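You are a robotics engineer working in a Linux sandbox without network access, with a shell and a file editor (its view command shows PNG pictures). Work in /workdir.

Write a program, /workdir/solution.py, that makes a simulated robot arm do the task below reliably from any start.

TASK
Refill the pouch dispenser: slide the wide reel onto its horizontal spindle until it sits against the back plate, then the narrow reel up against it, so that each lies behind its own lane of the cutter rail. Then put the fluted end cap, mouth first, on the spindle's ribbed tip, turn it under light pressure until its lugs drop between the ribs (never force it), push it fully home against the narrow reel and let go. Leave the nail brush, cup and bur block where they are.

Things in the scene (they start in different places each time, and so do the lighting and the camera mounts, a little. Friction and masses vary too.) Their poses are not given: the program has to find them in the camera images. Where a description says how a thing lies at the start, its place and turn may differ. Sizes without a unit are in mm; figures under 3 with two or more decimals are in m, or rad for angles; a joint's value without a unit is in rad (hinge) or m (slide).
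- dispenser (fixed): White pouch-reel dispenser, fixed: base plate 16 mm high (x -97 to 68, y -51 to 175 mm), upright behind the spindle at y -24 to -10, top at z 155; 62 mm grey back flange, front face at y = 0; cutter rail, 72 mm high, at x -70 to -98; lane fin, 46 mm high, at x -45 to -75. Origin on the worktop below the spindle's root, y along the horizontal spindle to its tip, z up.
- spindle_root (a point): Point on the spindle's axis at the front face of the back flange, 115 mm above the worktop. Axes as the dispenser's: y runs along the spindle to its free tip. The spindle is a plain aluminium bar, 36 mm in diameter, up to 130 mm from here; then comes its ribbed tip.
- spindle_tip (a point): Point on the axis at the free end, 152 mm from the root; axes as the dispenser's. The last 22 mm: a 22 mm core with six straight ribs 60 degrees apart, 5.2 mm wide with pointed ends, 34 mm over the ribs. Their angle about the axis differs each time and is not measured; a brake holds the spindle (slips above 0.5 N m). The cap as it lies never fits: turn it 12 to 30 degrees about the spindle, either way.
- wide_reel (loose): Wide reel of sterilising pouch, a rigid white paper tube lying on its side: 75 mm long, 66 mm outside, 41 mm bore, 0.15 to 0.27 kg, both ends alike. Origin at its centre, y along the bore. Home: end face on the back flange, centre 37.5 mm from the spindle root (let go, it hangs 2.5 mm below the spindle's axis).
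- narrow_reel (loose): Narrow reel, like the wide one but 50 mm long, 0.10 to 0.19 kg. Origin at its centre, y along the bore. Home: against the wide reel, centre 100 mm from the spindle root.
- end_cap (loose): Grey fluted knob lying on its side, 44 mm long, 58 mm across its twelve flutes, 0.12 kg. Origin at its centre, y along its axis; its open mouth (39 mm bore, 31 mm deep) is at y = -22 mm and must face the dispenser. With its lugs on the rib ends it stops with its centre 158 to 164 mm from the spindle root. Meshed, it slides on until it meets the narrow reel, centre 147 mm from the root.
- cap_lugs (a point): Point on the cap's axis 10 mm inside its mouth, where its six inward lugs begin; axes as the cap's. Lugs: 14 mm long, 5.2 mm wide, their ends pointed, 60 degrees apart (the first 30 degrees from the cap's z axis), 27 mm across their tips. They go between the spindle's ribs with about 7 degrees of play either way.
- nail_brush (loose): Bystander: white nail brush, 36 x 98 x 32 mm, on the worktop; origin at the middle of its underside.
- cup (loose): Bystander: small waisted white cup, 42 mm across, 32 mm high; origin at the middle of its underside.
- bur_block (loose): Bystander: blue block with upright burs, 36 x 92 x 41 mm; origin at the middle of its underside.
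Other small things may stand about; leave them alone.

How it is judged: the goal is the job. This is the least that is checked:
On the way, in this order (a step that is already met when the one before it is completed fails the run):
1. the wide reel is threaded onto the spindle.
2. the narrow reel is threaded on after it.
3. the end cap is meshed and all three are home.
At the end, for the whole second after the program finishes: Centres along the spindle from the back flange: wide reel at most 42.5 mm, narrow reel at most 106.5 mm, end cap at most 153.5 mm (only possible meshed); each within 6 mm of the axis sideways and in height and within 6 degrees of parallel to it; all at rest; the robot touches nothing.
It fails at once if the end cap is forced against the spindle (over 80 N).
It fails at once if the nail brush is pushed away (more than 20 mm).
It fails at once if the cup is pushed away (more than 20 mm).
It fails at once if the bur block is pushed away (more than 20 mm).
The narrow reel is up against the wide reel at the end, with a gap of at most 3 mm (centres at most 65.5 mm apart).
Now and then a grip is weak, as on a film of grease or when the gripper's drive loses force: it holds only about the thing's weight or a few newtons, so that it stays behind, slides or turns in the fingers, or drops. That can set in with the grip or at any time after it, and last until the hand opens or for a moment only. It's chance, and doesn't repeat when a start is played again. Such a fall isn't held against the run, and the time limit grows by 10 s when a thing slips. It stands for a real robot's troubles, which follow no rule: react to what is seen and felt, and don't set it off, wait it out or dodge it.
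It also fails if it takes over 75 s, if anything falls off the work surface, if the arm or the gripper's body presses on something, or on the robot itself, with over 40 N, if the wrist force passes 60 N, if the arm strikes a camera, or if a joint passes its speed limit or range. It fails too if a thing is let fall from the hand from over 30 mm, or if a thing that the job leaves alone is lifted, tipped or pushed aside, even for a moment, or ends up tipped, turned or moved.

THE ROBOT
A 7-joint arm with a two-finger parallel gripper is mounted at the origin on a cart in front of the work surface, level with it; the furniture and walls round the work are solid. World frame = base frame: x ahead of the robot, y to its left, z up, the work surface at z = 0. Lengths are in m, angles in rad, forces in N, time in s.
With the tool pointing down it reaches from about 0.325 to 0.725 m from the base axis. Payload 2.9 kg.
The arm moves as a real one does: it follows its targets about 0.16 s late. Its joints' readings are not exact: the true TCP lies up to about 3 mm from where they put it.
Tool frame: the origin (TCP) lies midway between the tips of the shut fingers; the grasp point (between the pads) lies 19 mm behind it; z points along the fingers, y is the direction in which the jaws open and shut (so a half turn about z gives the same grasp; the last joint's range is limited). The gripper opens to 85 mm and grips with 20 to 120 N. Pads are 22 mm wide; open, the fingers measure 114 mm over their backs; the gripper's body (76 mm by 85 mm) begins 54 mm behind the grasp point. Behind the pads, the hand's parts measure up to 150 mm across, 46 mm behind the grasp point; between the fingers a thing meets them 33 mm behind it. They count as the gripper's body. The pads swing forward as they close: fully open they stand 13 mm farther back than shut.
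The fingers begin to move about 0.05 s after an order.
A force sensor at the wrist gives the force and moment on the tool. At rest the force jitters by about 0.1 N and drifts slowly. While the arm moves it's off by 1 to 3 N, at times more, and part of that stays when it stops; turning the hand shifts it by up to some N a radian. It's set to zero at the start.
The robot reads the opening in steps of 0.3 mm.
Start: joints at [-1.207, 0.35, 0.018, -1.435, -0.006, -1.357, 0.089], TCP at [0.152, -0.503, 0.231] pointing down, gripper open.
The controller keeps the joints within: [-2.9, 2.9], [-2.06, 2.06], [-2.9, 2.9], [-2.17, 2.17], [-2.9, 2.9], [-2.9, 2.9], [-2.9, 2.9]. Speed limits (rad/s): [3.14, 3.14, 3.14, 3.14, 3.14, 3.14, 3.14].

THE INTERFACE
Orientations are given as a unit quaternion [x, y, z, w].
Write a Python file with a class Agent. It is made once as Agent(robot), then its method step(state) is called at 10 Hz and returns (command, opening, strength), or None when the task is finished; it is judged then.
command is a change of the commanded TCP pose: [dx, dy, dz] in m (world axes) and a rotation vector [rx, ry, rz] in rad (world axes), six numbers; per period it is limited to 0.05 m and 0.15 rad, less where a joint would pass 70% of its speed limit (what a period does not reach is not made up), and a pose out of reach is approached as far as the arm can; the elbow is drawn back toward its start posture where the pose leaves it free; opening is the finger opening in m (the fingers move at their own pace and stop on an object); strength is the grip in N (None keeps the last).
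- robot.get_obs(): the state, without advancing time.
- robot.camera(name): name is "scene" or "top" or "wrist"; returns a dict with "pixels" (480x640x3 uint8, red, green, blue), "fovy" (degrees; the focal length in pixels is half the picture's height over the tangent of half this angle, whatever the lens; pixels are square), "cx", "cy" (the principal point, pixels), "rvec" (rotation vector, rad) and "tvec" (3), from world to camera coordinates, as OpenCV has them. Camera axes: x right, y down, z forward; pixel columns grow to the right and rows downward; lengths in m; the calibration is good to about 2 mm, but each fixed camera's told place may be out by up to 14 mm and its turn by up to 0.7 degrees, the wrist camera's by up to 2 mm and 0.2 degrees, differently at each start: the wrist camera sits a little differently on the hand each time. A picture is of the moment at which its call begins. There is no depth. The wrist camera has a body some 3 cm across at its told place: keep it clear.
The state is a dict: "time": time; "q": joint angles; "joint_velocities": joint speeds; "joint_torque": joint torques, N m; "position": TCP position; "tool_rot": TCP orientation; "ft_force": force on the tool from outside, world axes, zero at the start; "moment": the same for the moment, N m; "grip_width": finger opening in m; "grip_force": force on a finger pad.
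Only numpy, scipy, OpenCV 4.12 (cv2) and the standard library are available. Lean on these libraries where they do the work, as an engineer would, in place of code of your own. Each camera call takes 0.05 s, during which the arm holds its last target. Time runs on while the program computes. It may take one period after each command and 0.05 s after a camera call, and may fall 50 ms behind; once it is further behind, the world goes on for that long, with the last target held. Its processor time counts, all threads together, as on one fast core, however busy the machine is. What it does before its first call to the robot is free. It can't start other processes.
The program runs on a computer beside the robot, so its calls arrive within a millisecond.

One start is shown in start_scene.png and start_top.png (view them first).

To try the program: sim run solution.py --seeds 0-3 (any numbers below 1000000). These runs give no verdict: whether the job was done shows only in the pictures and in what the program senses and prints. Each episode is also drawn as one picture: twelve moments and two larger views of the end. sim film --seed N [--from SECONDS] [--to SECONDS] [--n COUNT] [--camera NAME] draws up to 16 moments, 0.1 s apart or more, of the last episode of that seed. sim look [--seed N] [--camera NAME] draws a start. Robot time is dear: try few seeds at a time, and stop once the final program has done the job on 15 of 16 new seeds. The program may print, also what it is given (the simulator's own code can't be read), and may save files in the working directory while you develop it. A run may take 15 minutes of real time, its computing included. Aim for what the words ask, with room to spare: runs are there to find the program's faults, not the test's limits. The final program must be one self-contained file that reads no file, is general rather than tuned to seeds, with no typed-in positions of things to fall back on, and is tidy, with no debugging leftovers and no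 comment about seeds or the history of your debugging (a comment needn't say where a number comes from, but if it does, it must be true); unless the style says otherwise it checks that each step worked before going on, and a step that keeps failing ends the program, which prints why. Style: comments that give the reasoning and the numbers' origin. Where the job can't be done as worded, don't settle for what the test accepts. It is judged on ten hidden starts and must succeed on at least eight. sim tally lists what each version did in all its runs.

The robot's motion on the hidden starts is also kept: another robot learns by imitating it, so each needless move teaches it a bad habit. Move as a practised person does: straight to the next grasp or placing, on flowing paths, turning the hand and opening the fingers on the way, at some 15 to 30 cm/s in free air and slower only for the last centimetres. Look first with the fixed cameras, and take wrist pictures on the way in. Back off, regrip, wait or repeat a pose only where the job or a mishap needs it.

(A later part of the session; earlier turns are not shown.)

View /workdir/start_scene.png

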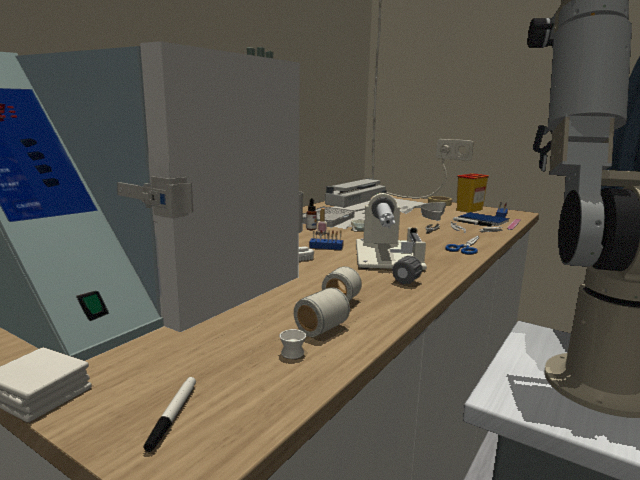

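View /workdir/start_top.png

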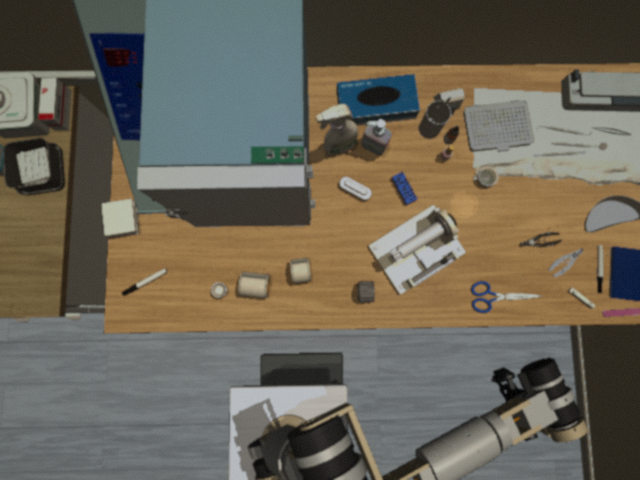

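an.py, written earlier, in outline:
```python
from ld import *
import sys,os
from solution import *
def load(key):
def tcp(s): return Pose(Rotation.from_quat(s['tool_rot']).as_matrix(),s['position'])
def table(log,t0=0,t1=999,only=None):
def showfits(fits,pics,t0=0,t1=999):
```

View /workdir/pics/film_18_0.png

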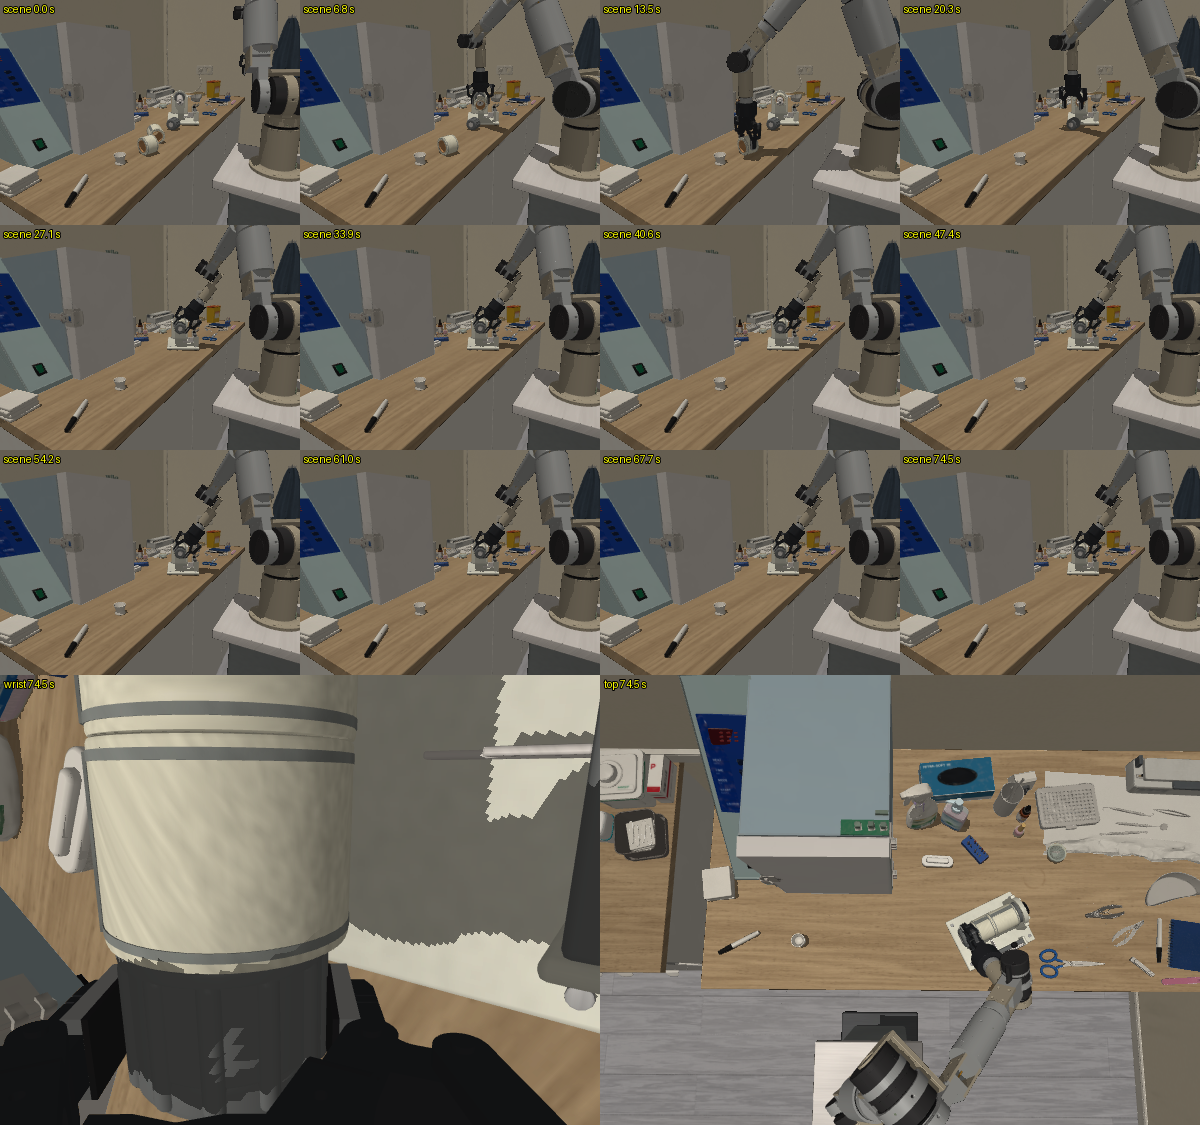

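```bash
cd /workdir; python3 - <<'E'
from an import *
log,fits,pics=load(1807722);table(log,13.4,16.1);table(log,23.9,30)
sheet(pics,fits,[22,23,24,46,47,48,39,56,60,66,67,68],c=3,sc=1)
E
```

View /workdir/pics/a.png

```text
13.40 carry/travel           p  123.7  516.0   33.6 cmd   35.2 off -0.2  0.1 roll   0.0 F   1.0   0.5  11.4 w 65.3 g 30 cpu 0
13.50 carry/travel           p  123.7  516.1   33.7 cmd   35.2 off -0.2  0.1 roll   0.0 F   1.1   0.6  11.3 w 65.3 g 30 cpu 0
13.60 carry/travel           p  120.0  516.7   34.4 cmd   35.2 off -0.2  0.1 roll   0.0 F   0.8   0.6  -1.4 w 65.3 g 29 cpu 0
13.75 carry/travel           p  119.2  515.7   52.4 cmd   35.2 off -0.2  0.1 roll   0.0 F   1.3   0.4   1.4 w 65.3 g 29 cpu 18
13.90 carry/travel           p  120.2  515.7   74.3 cmd   35.2 off -0.2  0.1 roll   0.0 F   0.0   0.3   1.3 w 65.3 g 29 cpu 21
14.05 carry/travel           p  120.2  515.6   93.5 cmd   35.2 off -0.2  0.1 roll   0.0 F   0.8   0.8   1.2 w 65.3 g 29 cpu 18
14.20 carry/travel           p  117.2  508.6  107.1 cmd   35.2 off -0.2  0.1 roll   0.0 F   1.1   0.8   1.1 w 65.3 g 29 cpu 16
14.35 carry/travel           p  109.2  490.6  116.1 cmd   35.2 off -0.2  0.1 roll   0.0 F   1.4   0.7   0.9 w 65.3 g 29 cpu 15
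14.50 carry/travel           p   98.6  464.7  121.8 cmd   35.2 off -0.2  0.1 roll   0.0 F   1.6   0.9   1.6 w 65.3 g 29 cpu 15
14.65 carry/travel           p   87.0  438.1  124.0 cmd   35.2 off -0.2  0.1 roll   0.0 F   0.9   0.2   1.1 w 65.3 g 29 cpu 20
14.80 carry/travel           p   72.5  409.3  122.5 cmd   35.2 off -0.2  0.1 roll   0.0 F   0.8   0.5   1.5 w 65.0 g 36 cpu 15
14.95 carry/travel           p   57.4  382.9  120.4 cmd   35.2 off -0.2  0.1 roll   0.0 F   0.3   0.6   0.8 w 65.0 g 36 cpu 17
15.10 carry/travel           p   44.9  356.4  119.9 cmd   35.2 off -0.2  0.1 roll   0.0 F   1.2   1.4   1.5 w 65.0 g 36 cpu 14
15.25 carry/travel           p   32.8  330.2  119.4 cmd   35.2 off -0.2  0.1 roll   0.0 F   1.4   0.9   0.6 w 65.0 g 36 cpu 17
15.40 carry/travel           p   22.0  303.6  118.4 cmd   35.2 off -0.2  0.1 roll   0.0 F   1.1   0.2   1.4 w 65.0 g 36 cpu 18
15.55 carry/travel           p   11.6  275.6  117.4 cmd   35.2 off -0.2  0.1 roll   0.0 F   0.6  -0.2   0.4 w 65.0 g 36 cpu 22
15.70 carry/travel           p    0.2  247.1  116.9 cmd   35.2 off -0.2  0.1 roll   0.0 F   0.3   0.3   1.2 w 65.0 g 36 cpu 18
15.85 carry/travel           p   -1.5  224.2  116.5 cmd   35.2 off -0.2  0.1 roll   0.0 F   1.4   0.4   0.8 w 65.0 g 36 cpu 25
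16.00 carry/travel           p   -2.7  202.1  116.2 cmd   35.2 off -0.2  0.1 roll   0.0 F   0.9   0.4   1.4 w 65.0 g 36 cpu 25
16.10 push                   p   -5.0  190.9  116.0 cmd  180.5 off  0.0  0.0 roll   0.0 F   0.0   0.0   0.0 w 65.0 g 36 cpu 0
23.95 push                   p   -0.1  163.6  115.3 cmd  161.0 off  0.1  0.0 roll   0.0 F   1.9   0.7  -0.7 w 57.6 g 27 cpu 0
24.05 push                   p    0.4  163.0  115.3 cmd  160.2 off  0.1  0.0 roll   0.0 F   1.6   0.9  -0.9 w 57.6 g 27 cpu 1
24.15 push                   p    0.4  163.0  115.3 cmd  159.4 off  0.1  0.0 roll   0.0 F   1.6   0.9  -0.6 w 57.6 g 27 cpu 0
24.25 push                   p    0.5  162.7  115.1 cmd  158.6 off  0.1  0.0 roll   0.0 F   2.1   2.3  -0.5 w 57.6 g 27 cpu 1
24.35 mesh                   p    0.6  162.5  115.0 cmd  158.5 off  0.1  0.0 roll  -2.0 F   0.1   3.3   0.2 w 57.6 g 27 cpu 0
24.45 mesh                   p    0.7  162.4  114.9 cmd  158.4 off  0.1  0.0 roll  -4.0 F   0.1   4.2   0.6 w 57.6 g 27 cpu 1
24.55 mesh                   p    0.5  161.4  113.7 cmd  158.6 off  0.1  0.1 roll  -5.1 F   0.6  10.6   3.7 w 57.6 g 28 cpu 0
24.65 mesh                   p    0.7  161.0  113.5 cmd  158.9 off  0.1  0.2 roll  -6.0 F   1.1  11.5   4.8 w 57.6 g 28 cpu 1
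24.75 mesh                   p    0.9  161.0  113.6 cmd  159.1 off  0.1  0.3 roll  -6.9 F   1.1  11.4   4.7 w 57.6 g 28 cpu 0
24.85 mesh                   p    1.0  161.0  113.8 cmd  159.4 off  0.1  0.5 roll  -8.0 F   1.7  10.6   4.4 w 57.6 g 28 cpu 0
24.95 mesh                   p    1.1  161.0  113.9 cmd  159.6 off  0.1  0.6 roll  -9.4 F   1.9   9.8   3.8 w 57.6 g 28 cpu 0
25.05 mesh                   p    1.3  160.9  114.0 cmd  159.7 off  0.1  0.7 roll -11.0 F   1.9   9.2   4.5 w 57.6 g 28 cpu 0
25.15 mesh                   p    1.5  160.9  114.4 cmd  159.9 off  0.2  0.8 roll -12.8 F   2.2   8.5   4.1 w 57.6 g 28 cpu 0
25.25 mesh                   p    1.5  160.7  114.5 cmd  159.8 off  0.2  0.9 roll -14.8 F  -0.1   5.6   3.5 w 57.6 g 28 cpu 0
25.35 mesh                   p    0.3  160.1  114.5 cmd  159.8 off  0.2  0.9 roll -16.8 F  -0.2   6.3   3.1 w 57.6 g 28 cpu 0
25.45 mesh                   p    0.2  160.0  114.5 cmd  159.8 off  0.2  0.9 roll -18.8 F   1.1   5.4   1.6 w 57.6 g 28 cpu 0
25.55 mesh                   p    0.2  159.7  114.4 cmd  159.7 off  0.2  0.9 roll -20.8 F   1.3   3.9   0.5 w 57.6 g 28 cpu 0
25.65 mesh                   p    0.1  159.2  114.4 cmd  159.6 off  0.2  0.9 roll -22.8 F   1.5   3.1   0.2 w 57.6 g 27 cpu 0
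25.75 mesh                   p   -0.1  158.5  114.6 cmd  159.4 off  0.2  0.9 roll -24.8 F   1.4   2.3   0.6 w 57.6 g 27 cpu 0
25.85 mesh                   p   -0.3  157.9  114.7 cmd  159.1 off  0.2  0.9 roll -26.8 F   1.5   1.2  -0.1 w 57.6 g 27 cpu 1
25.95 mesh                   p   -0.4  157.5  114.7 cmd  158.9 off  0.2  0.9 roll -28.8 F   1.9   0.8   0.0 w 57.6 g 27 cpu 0
26.05 mesh                   p   -1.6  156.9  114.4 cmd  158.6 off  0.2  0.9 roll -30.8 F   1.6   1.2   0.3 w 57.6 g 27 cpu 0
26.15 mesh                   p   -2.0  156.7  114.2 cmd  158.4 off  0.2  0.9 roll -32.8 F   1.7   0.6  -0.6 w 57.6 g 27 cpu 0
26.25 mesh                   p   -2.1  156.2  114.6 cmd  158.1 off  0.2  0.9 roll -34.8 F   1.4   0.6  -0.4 w 57.6 g 27 cpu 0
26.35 mesh                   p   -2.1  155.6  115.6 cmd  157.8 off  0.2  0.9 roll -36.8 F   1.5   0.5  -0.6 w 57.6 g 27 cpu 1
26.45 push                   p   -2.2  154.2  117.1 cmd  153.8 off  0.2  0.9 roll -36.8 F   1.6   0.7  -0.5 w 57.6 g 27 cpu 0
26.55 push                   p   -2.2  153.8  117.2 cmd  150.4 off  0.3  0.9 roll -36.8 F   2.9   2.2  -2.7 w 57.6 g 27 cpu 1
26.65 push                   p   -1.9  152.7  116.8 cmd  149.0 off  0.3  0.9 roll -36.8 F   2.2   1.3  -0.5 w 57.6 g 28 cpu 0
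26.75 push                   p   -1.7  152.1  115.8 cmd  148.2 off  0.3  1.0 roll -36.8 F   1.0   1.3   3.4 w 57.6 g 28 cpu 0
26.85 push                   p   -1.4  151.7  115.7 cmd  149.4 off  0.3  1.1 roll -36.8 F  -0.4   3.8   4.8 w 57.6 g 28 cpu 0
26.95 push                   p   -1.1  150.7  115.8 cmd  149.1 off  0.3  1.2 roll -36.8 F  -0.5   4.4   5.1 w 57.6 g 28 cpu 0
27.05 push                   p   -1.2  150.0  115.9 cmd  148.8 off  0.3  1.3 roll -36.8 F   0.2   3.4   3.5 w 57.6 g 28 cpu 0
27.15 push                   p   -1.3  149.4  116.1 cmd  148.0 off  0.3  1.3 roll -36.8 F   0.9   2.4   2.1 w 57.6 g 28 cpu 0
27.25 push                   p   -1.3  148.7  116.2 cmd  147.2 off  0.3  1.3 roll -36.8 F   1.3   1.8   0.9 w 57.6 g 28 cpu 0
27.35 push                   p   -1.3  147.9  116.3 cmd  146.4 off  0.3  1.3 roll -36.8 F   1.6   1.4   0.3 w 57.6 g 28 cpu 0
27.45 push                   p   -1.3  147.2  116.3 cmd  145.6 off  0.3  1.3 roll -36.8 F   1.6   1.3   0.4 w 57.6 g 28 cpu 1
27.55 push                   p   -1.3  145.9  116.3 cmd  144.8 off  0.3  1.3 roll -36.8 F   1.2   1.6   0.4 w 57.6 g 28 cpu 0
27.65 push                   p   -1.2  145.4  116.4 cmd  144.0 off  0.3  1.3 roll -36.8 F   0.7   1.8   0.4 w 57.6 g 28 cpu 0
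27.75 push                   p   -1.2  145.3  116.4 cmd  143.2 off  0.3  1.3 roll -36.8 F   0.6   1.9  -0.1 w 57.6 g 28 cpu 0
27.85 push                   p   -1.2  145.0  116.5 cmd  142.9 off  0.3  1.3 roll -36.8 F  -0.3   3.4   0.5 w 57.6 g 28 cpu 1
27.95 push                   p   -1.1  144.9  116.4 cmd  142.6 off  0.3  1.4 roll -36.8 F  -1.8   5.8   2.4 w 57.6 g 28 cpu 1
28.05 push                   p   -1.1  144.9  116.4 cmd  142.6 off  0.2  1.4 roll -36.8 F  -2.6   7.1   3.2 w 57.6 g 28 cpu 0
28.15 push                   p   -1.0  144.9  116.3 cmd  142.6 off  0.2  1.5 roll -36.8 F  -2.9   7.6   3.4 w 57.6 g 28 cpu 1
28.25 push                   p   -1.0  144.8  116.4 cmd  142.5 off  0.1  1.6 roll -36.8 F  -3.0   7.8   3.4 w 57.6 g 28 cpu 0
28.35 push                   p   -1.0  144.8  116.4 cmd  142.5 off  0.1  1.7 roll -36.8 F  -2.9   7.7   3.1 w 57.6 g 28 cpu 0
28.45 push                   p   -1.0  144.8  116.4 cmd  142.5 off  0.0  1.7 roll -36.8 F  -2.6   7.7   2.7 w 57.6 g 28 cpu 0
28.55 push                   p   -1.1  144.8  116.4 cmd  142.5 off  0.0  1.7 roll -36.8 F  -2.2   7.4   2.3 w 57.6 g 28 cpu 0
28.65 push                   p   -1.1  144.8  116.4 cmd  142.5 off -0.0  1.8 roll -36.8 F  -2.1   7.0   2.1 w 57.6 g 28 cpu 1
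28.75 push                   p   -1.1  144.8  116.4 cmd  142.5 off -0.0  1.8 roll -36.8 F  -2.1   7.0   1.8 w 57.6 g 28 cpu 0
28.85 push                   p   -1.1  144.8  116.4 cmd  142.5 off -0.1  1.8 roll -36.8 F  -1.9   6.9   1.7 w 57.6 g 28 cpu 0
28.95 push                   p   -1.1  144.8  116.4 cmd  142.5 off -0.1  1.8 roll -36.8 F  -1.9   6.9   1.7 w 57.6 g 28 cpu 1
29.05 push                   p   -1.1  144.8  116.4 cmd  142.5 off -0.1  1.8 roll -36.8 F  -2.0   6.9   1.7 w 57.6 g 28 cpu 0
29.15 push                   p   -1.1  144.8  116.4 cmd  142.5 off -0.1  1.8 roll -36.8 F  -1.8   6.6   1.6 w 57.6 g 28 cpu 0
29.25 push                   p   -1.1  144.8  116.4 cmd  142.5 off -0.1  1.8 roll -36.8 F  -1.9   6.8   1.6 w 57.6 g 28 cpu 0
29.35 push                   p   -1.1  144.8  116.4 cmd  142.5 off -0.1  1.8 roll -36.8 F  -1.7   6.7   1.8 w 57.6 g 28 cpu 0
29.45 push                   p   -1.1  144.8  116.4 cmd  142.5 off -0.1  1.8 roll -36.8 F  -1.8   6.7   1.5 w 57.6 g 28 cpu 1
29.55 push                   p   -1.1  144.8  116.4 cmd  142.5 off -0.2  1.8 roll -36.8 F  -1.7   6.5   1.5 w 57.6 g 28 cpu 0
29.65 push                   p   -1.1  144.8  116.4 cmd  142.5 off -0.2  1.8 roll -36.8 F  -1.6   6.5   1.4 w 57.6 g 28 cpu 0
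29.75 push                   p   -1.1  144.8  116.4 cmd  142.5 off -0.2  1.8 roll -36.8 F  -1.5   6.5   1.5 w 57.6 g 28 cpu 0
29.85 push                   p   -1.1  144.8  116.4 cmd  142.5 off -0.2  1.8 roll -36.8 F  -1.4   6.5   1.4 w 57.6 g 28 cpu 0
29.95 push                   p   -1.0  144.8  116.4 cmd  142.5 off -0.2  1.8 roll -36.8 F  -1.6   6.4   1.5 w 57.6 g 28 cpu 0
```

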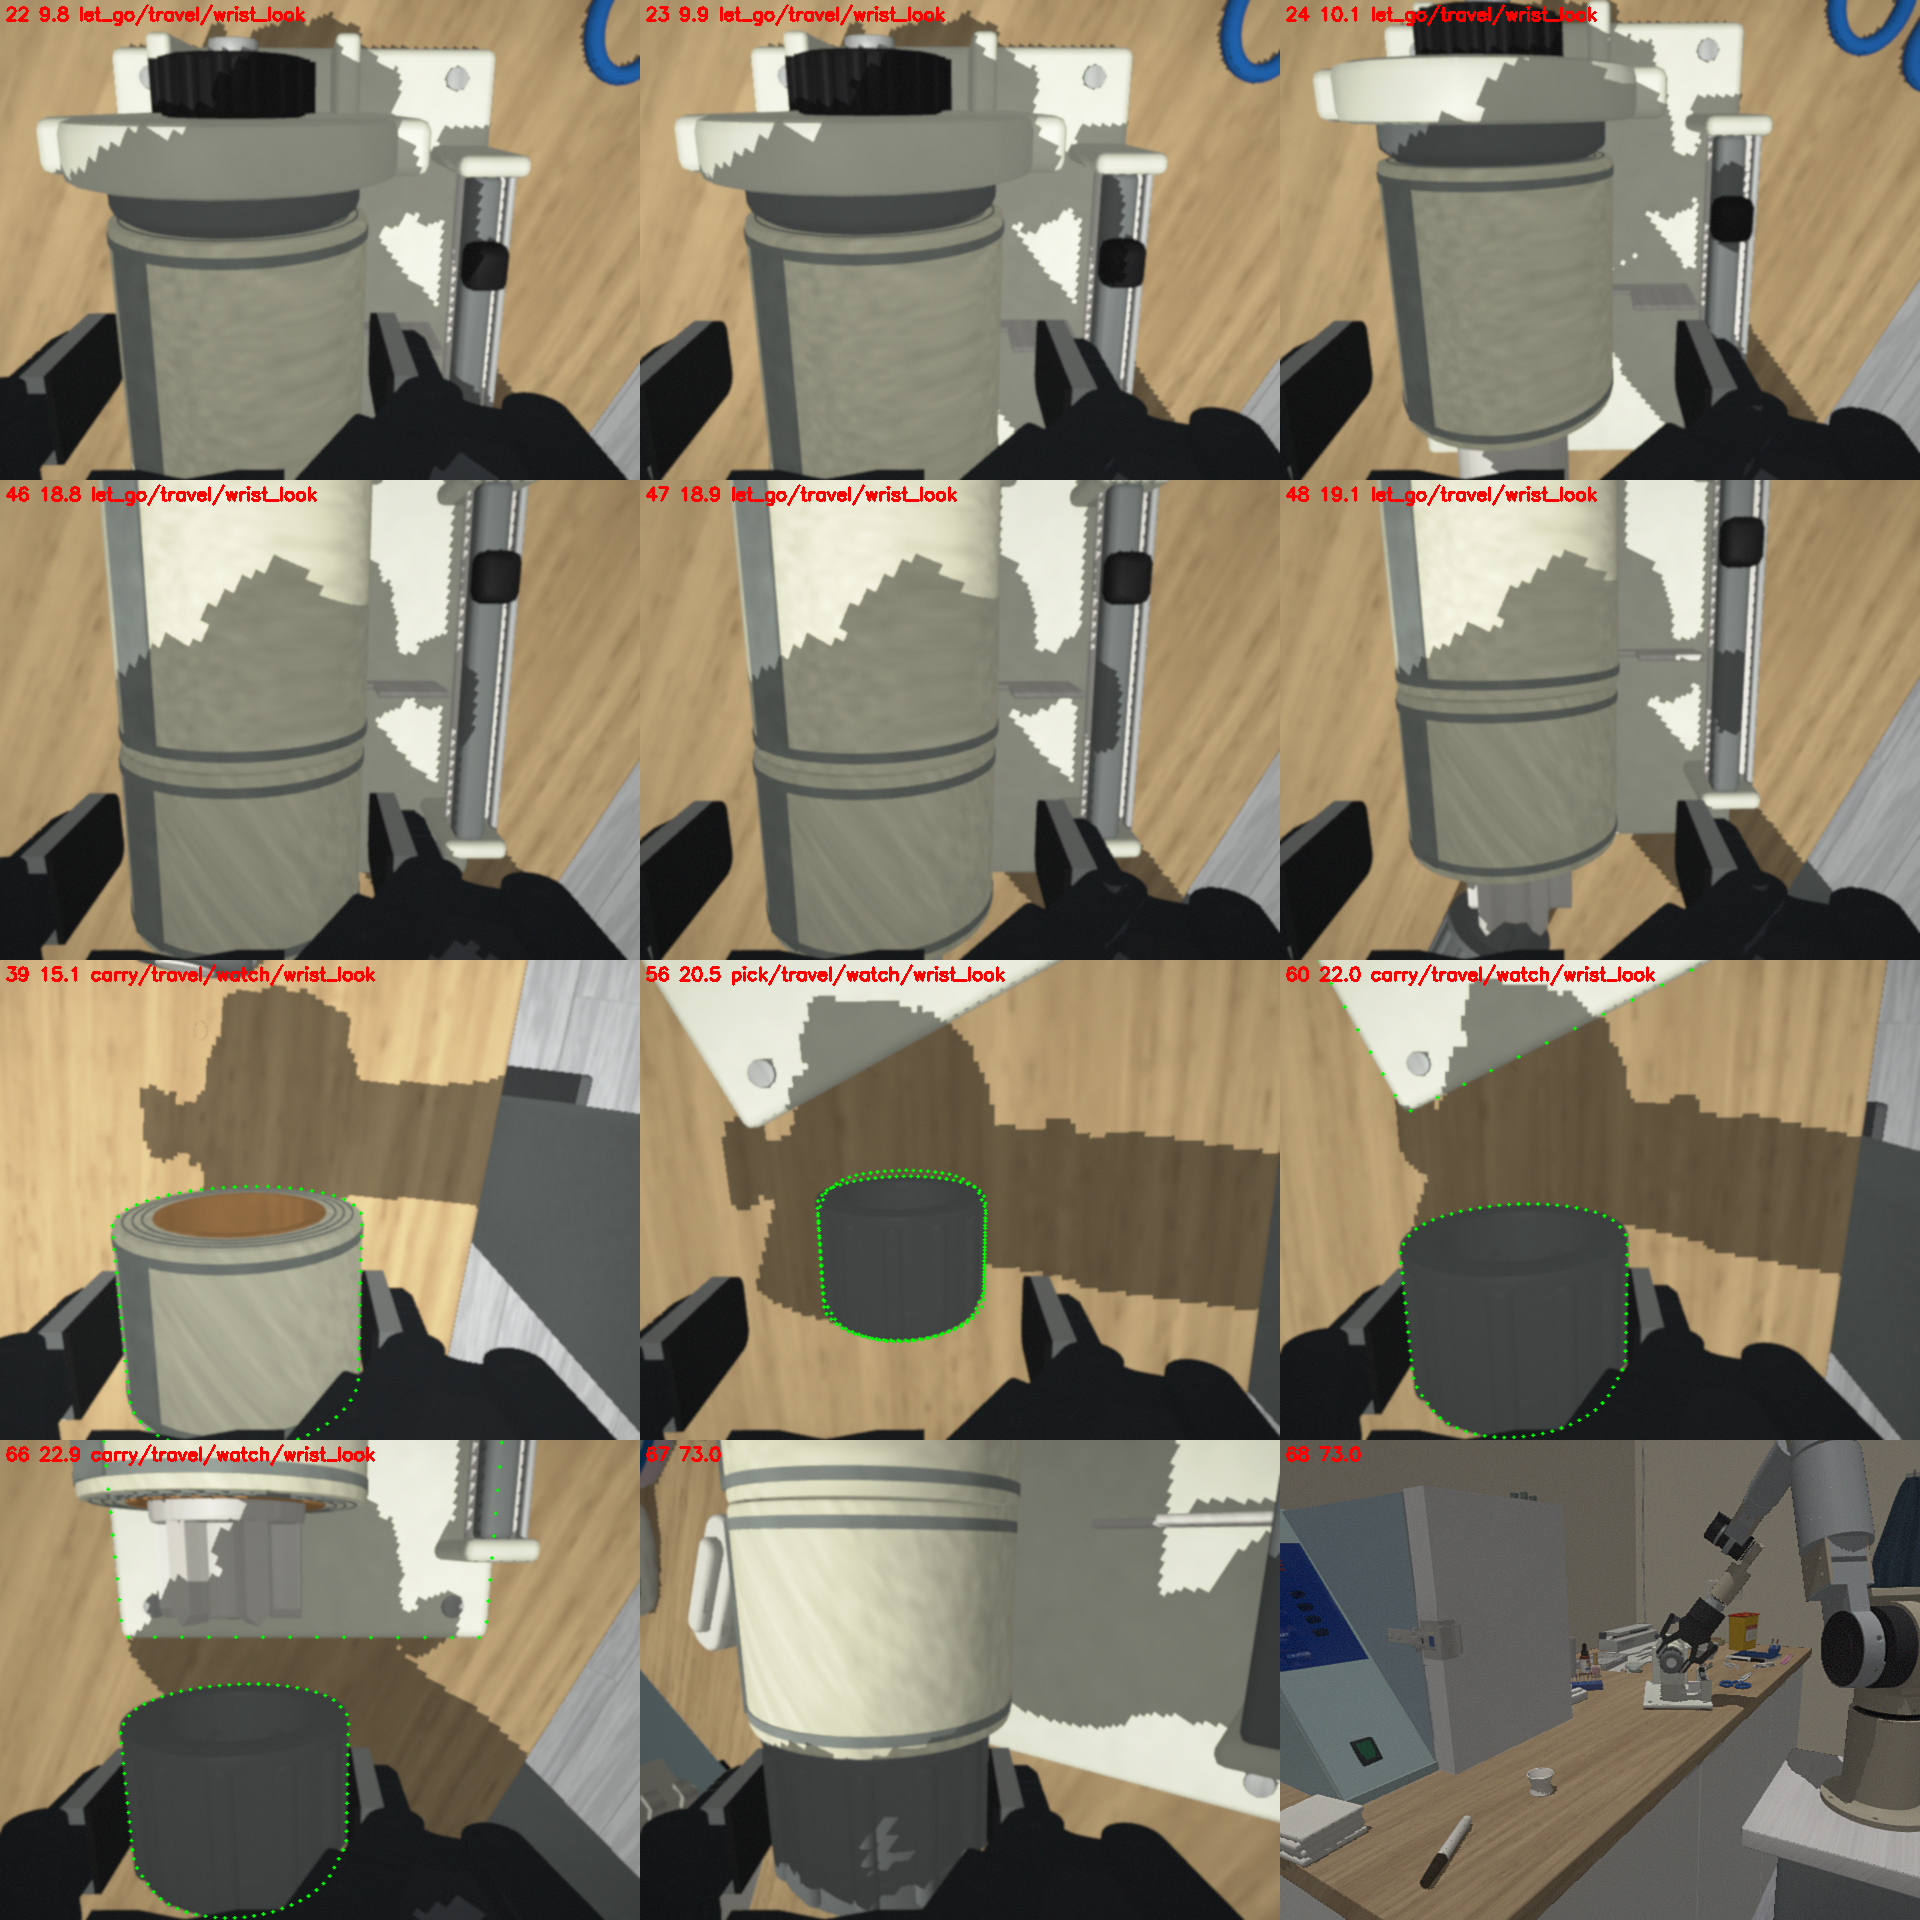

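```bash
cd /workdir; cat > t8.py <<'E'
from an import *
from scipy.optimize import minimize
log,fits,pics=load(1807722)
def mk(i):
    v=View(pics[i]['shot']);s=pics[i]['state'];v.hide(tcp(s)(p) for p in hand_shapes(s['grip_width']));return v
o=[]
for i,z in((56,.029),(55,.029)):
    v=mk(i);P=level([.4496,-.1839,z],-2.3*DEG)
    im=cv2.resize(np.clip(v.rgb[150:400,150:380]*1.8,0,255).astype(np.uint8),None,fx=4,fy=4,interpolation=cv2.INTER_CUBIC)
    for u in v.project(v.outline(CAP.shape,P,100)[0]): cv2.circle(im,tuple(((u-150+.5)*4).astype(int)),2,(0,255,0),-1)
    o.append(im)
v=mk(66);P=Pose(*[f for f in fits if f[0]==66][0][3])
im=cv2.resize(np.clip(v.rgb[230:480,120:350]*2.2,0,255).astype(np.uint8),None,fx=4,fy=4,interpolation=cv2.INTER_CUBIC)
for u in np.vstack([v.project(v.outline(CAP.shape,P,100)[0]),v.project(P(ring(.022,-.022)))]): cv2.circle(im,tuple(((u-[120,230]+.5)*4).astype(int)),2,(0,255,0),-1)
save('a',grid([o[0],im],2))
# ring position on seated reels
for i in(22,23,24,46,47,48):
    v=mk(i);D=Pose(*pics[i]['D']);ys=np.arange(-.004,.13,.0005);a=np.radians(np.linspace(-30,30,15))
    pts=np.stack([np.broadcast_to(.033*np.sin(a),(len(ys),15)),np.broadcast_to(ys[:,None],(len(ys),15)),np.broadcast_to(.1125+.033*np.cos(a),(len(ys),15))],-1)
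    L=np.log(v.sample(v.rgb[...,0],v.project(D(pts)))).mean(1);sc=np.minimum(L[10:],L[:-10])-L[5:-5]
    print(i,[(round(ys[k+5]*1000,1),round(float(sc[k]),2)) for k in range(len(sc)) if sc[k]>.12])
E
python3 t8.py
```

View /workdir/pics/a.png

```text
22 [(np.float64(3.0), 0.32), (np.float64(3.5), 0.52), (np.float64(4.0), 0.52), (np.float64(4.5), 0.51), (np.float64(5.0), 0.33)]
23 [(np.float64(3.0), 0.31), (np.float64(3.5), 0.52), (np.float64(4.0), 0.51), (np.float64(4.5), 0.51), (np.float64(5.0), 0.33)]
24 [(np.float64(3.0), 0.24), (np.float64(3.5), 0.52), (np.float64(4.0), 0.52), (np.float64(4.5), 0.51), (np.float64(5.0), 0.37), (np.float64(70.5), 0.42), (np.float64(71.0), 0.51), (np.float64(71.5), 0.5), (np.float64(72.0), 0.34)]
46 [(np.float64(70.0), 0.44), (np.float64(70.5), 0.52), (np.float64(71.0), 0.52), (np.float64(71.5), 0.5), (np.float64(72.0), 0.15), (np.float64(78.0), 0.13), (np.float64(78.5), 0.49), (np.float64(79.0), 0.51), (np.float64(79.5), 0.51), (np.float64(80.0), 0.42)]
47 [(np.float64(70.0), 0.44), (np.float64(70.5), 0.52), (np.float64(71.0), 0.52), (np.float64(71.5), 0.5), (np.float64(72.0), 0.15), (np.float64(78.5), 0.48), (np.float64(79.0), 0.51), (np.float64(79.5), 0.51), (np.float64(80.0), 0.42)]
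48 [(np.float64(70.0), 0.37), (np.float64(70.5), 0.52), (np.float64(71.0), 0.53), (np.float64(71.5), 0.51), (np.float64(72.0), 0.21), (np.float64(78.5), 0.47), (np.float64(79.0), 0.51), (np.float64(79.5), 0.51), (np.float64(80.0), 0.44), (np.float64(120.5), 0.31), (np.float64(121.0), 0.47), (np.float64(121.5), 0.48), (np.float64(122.0), 0.42)]
```

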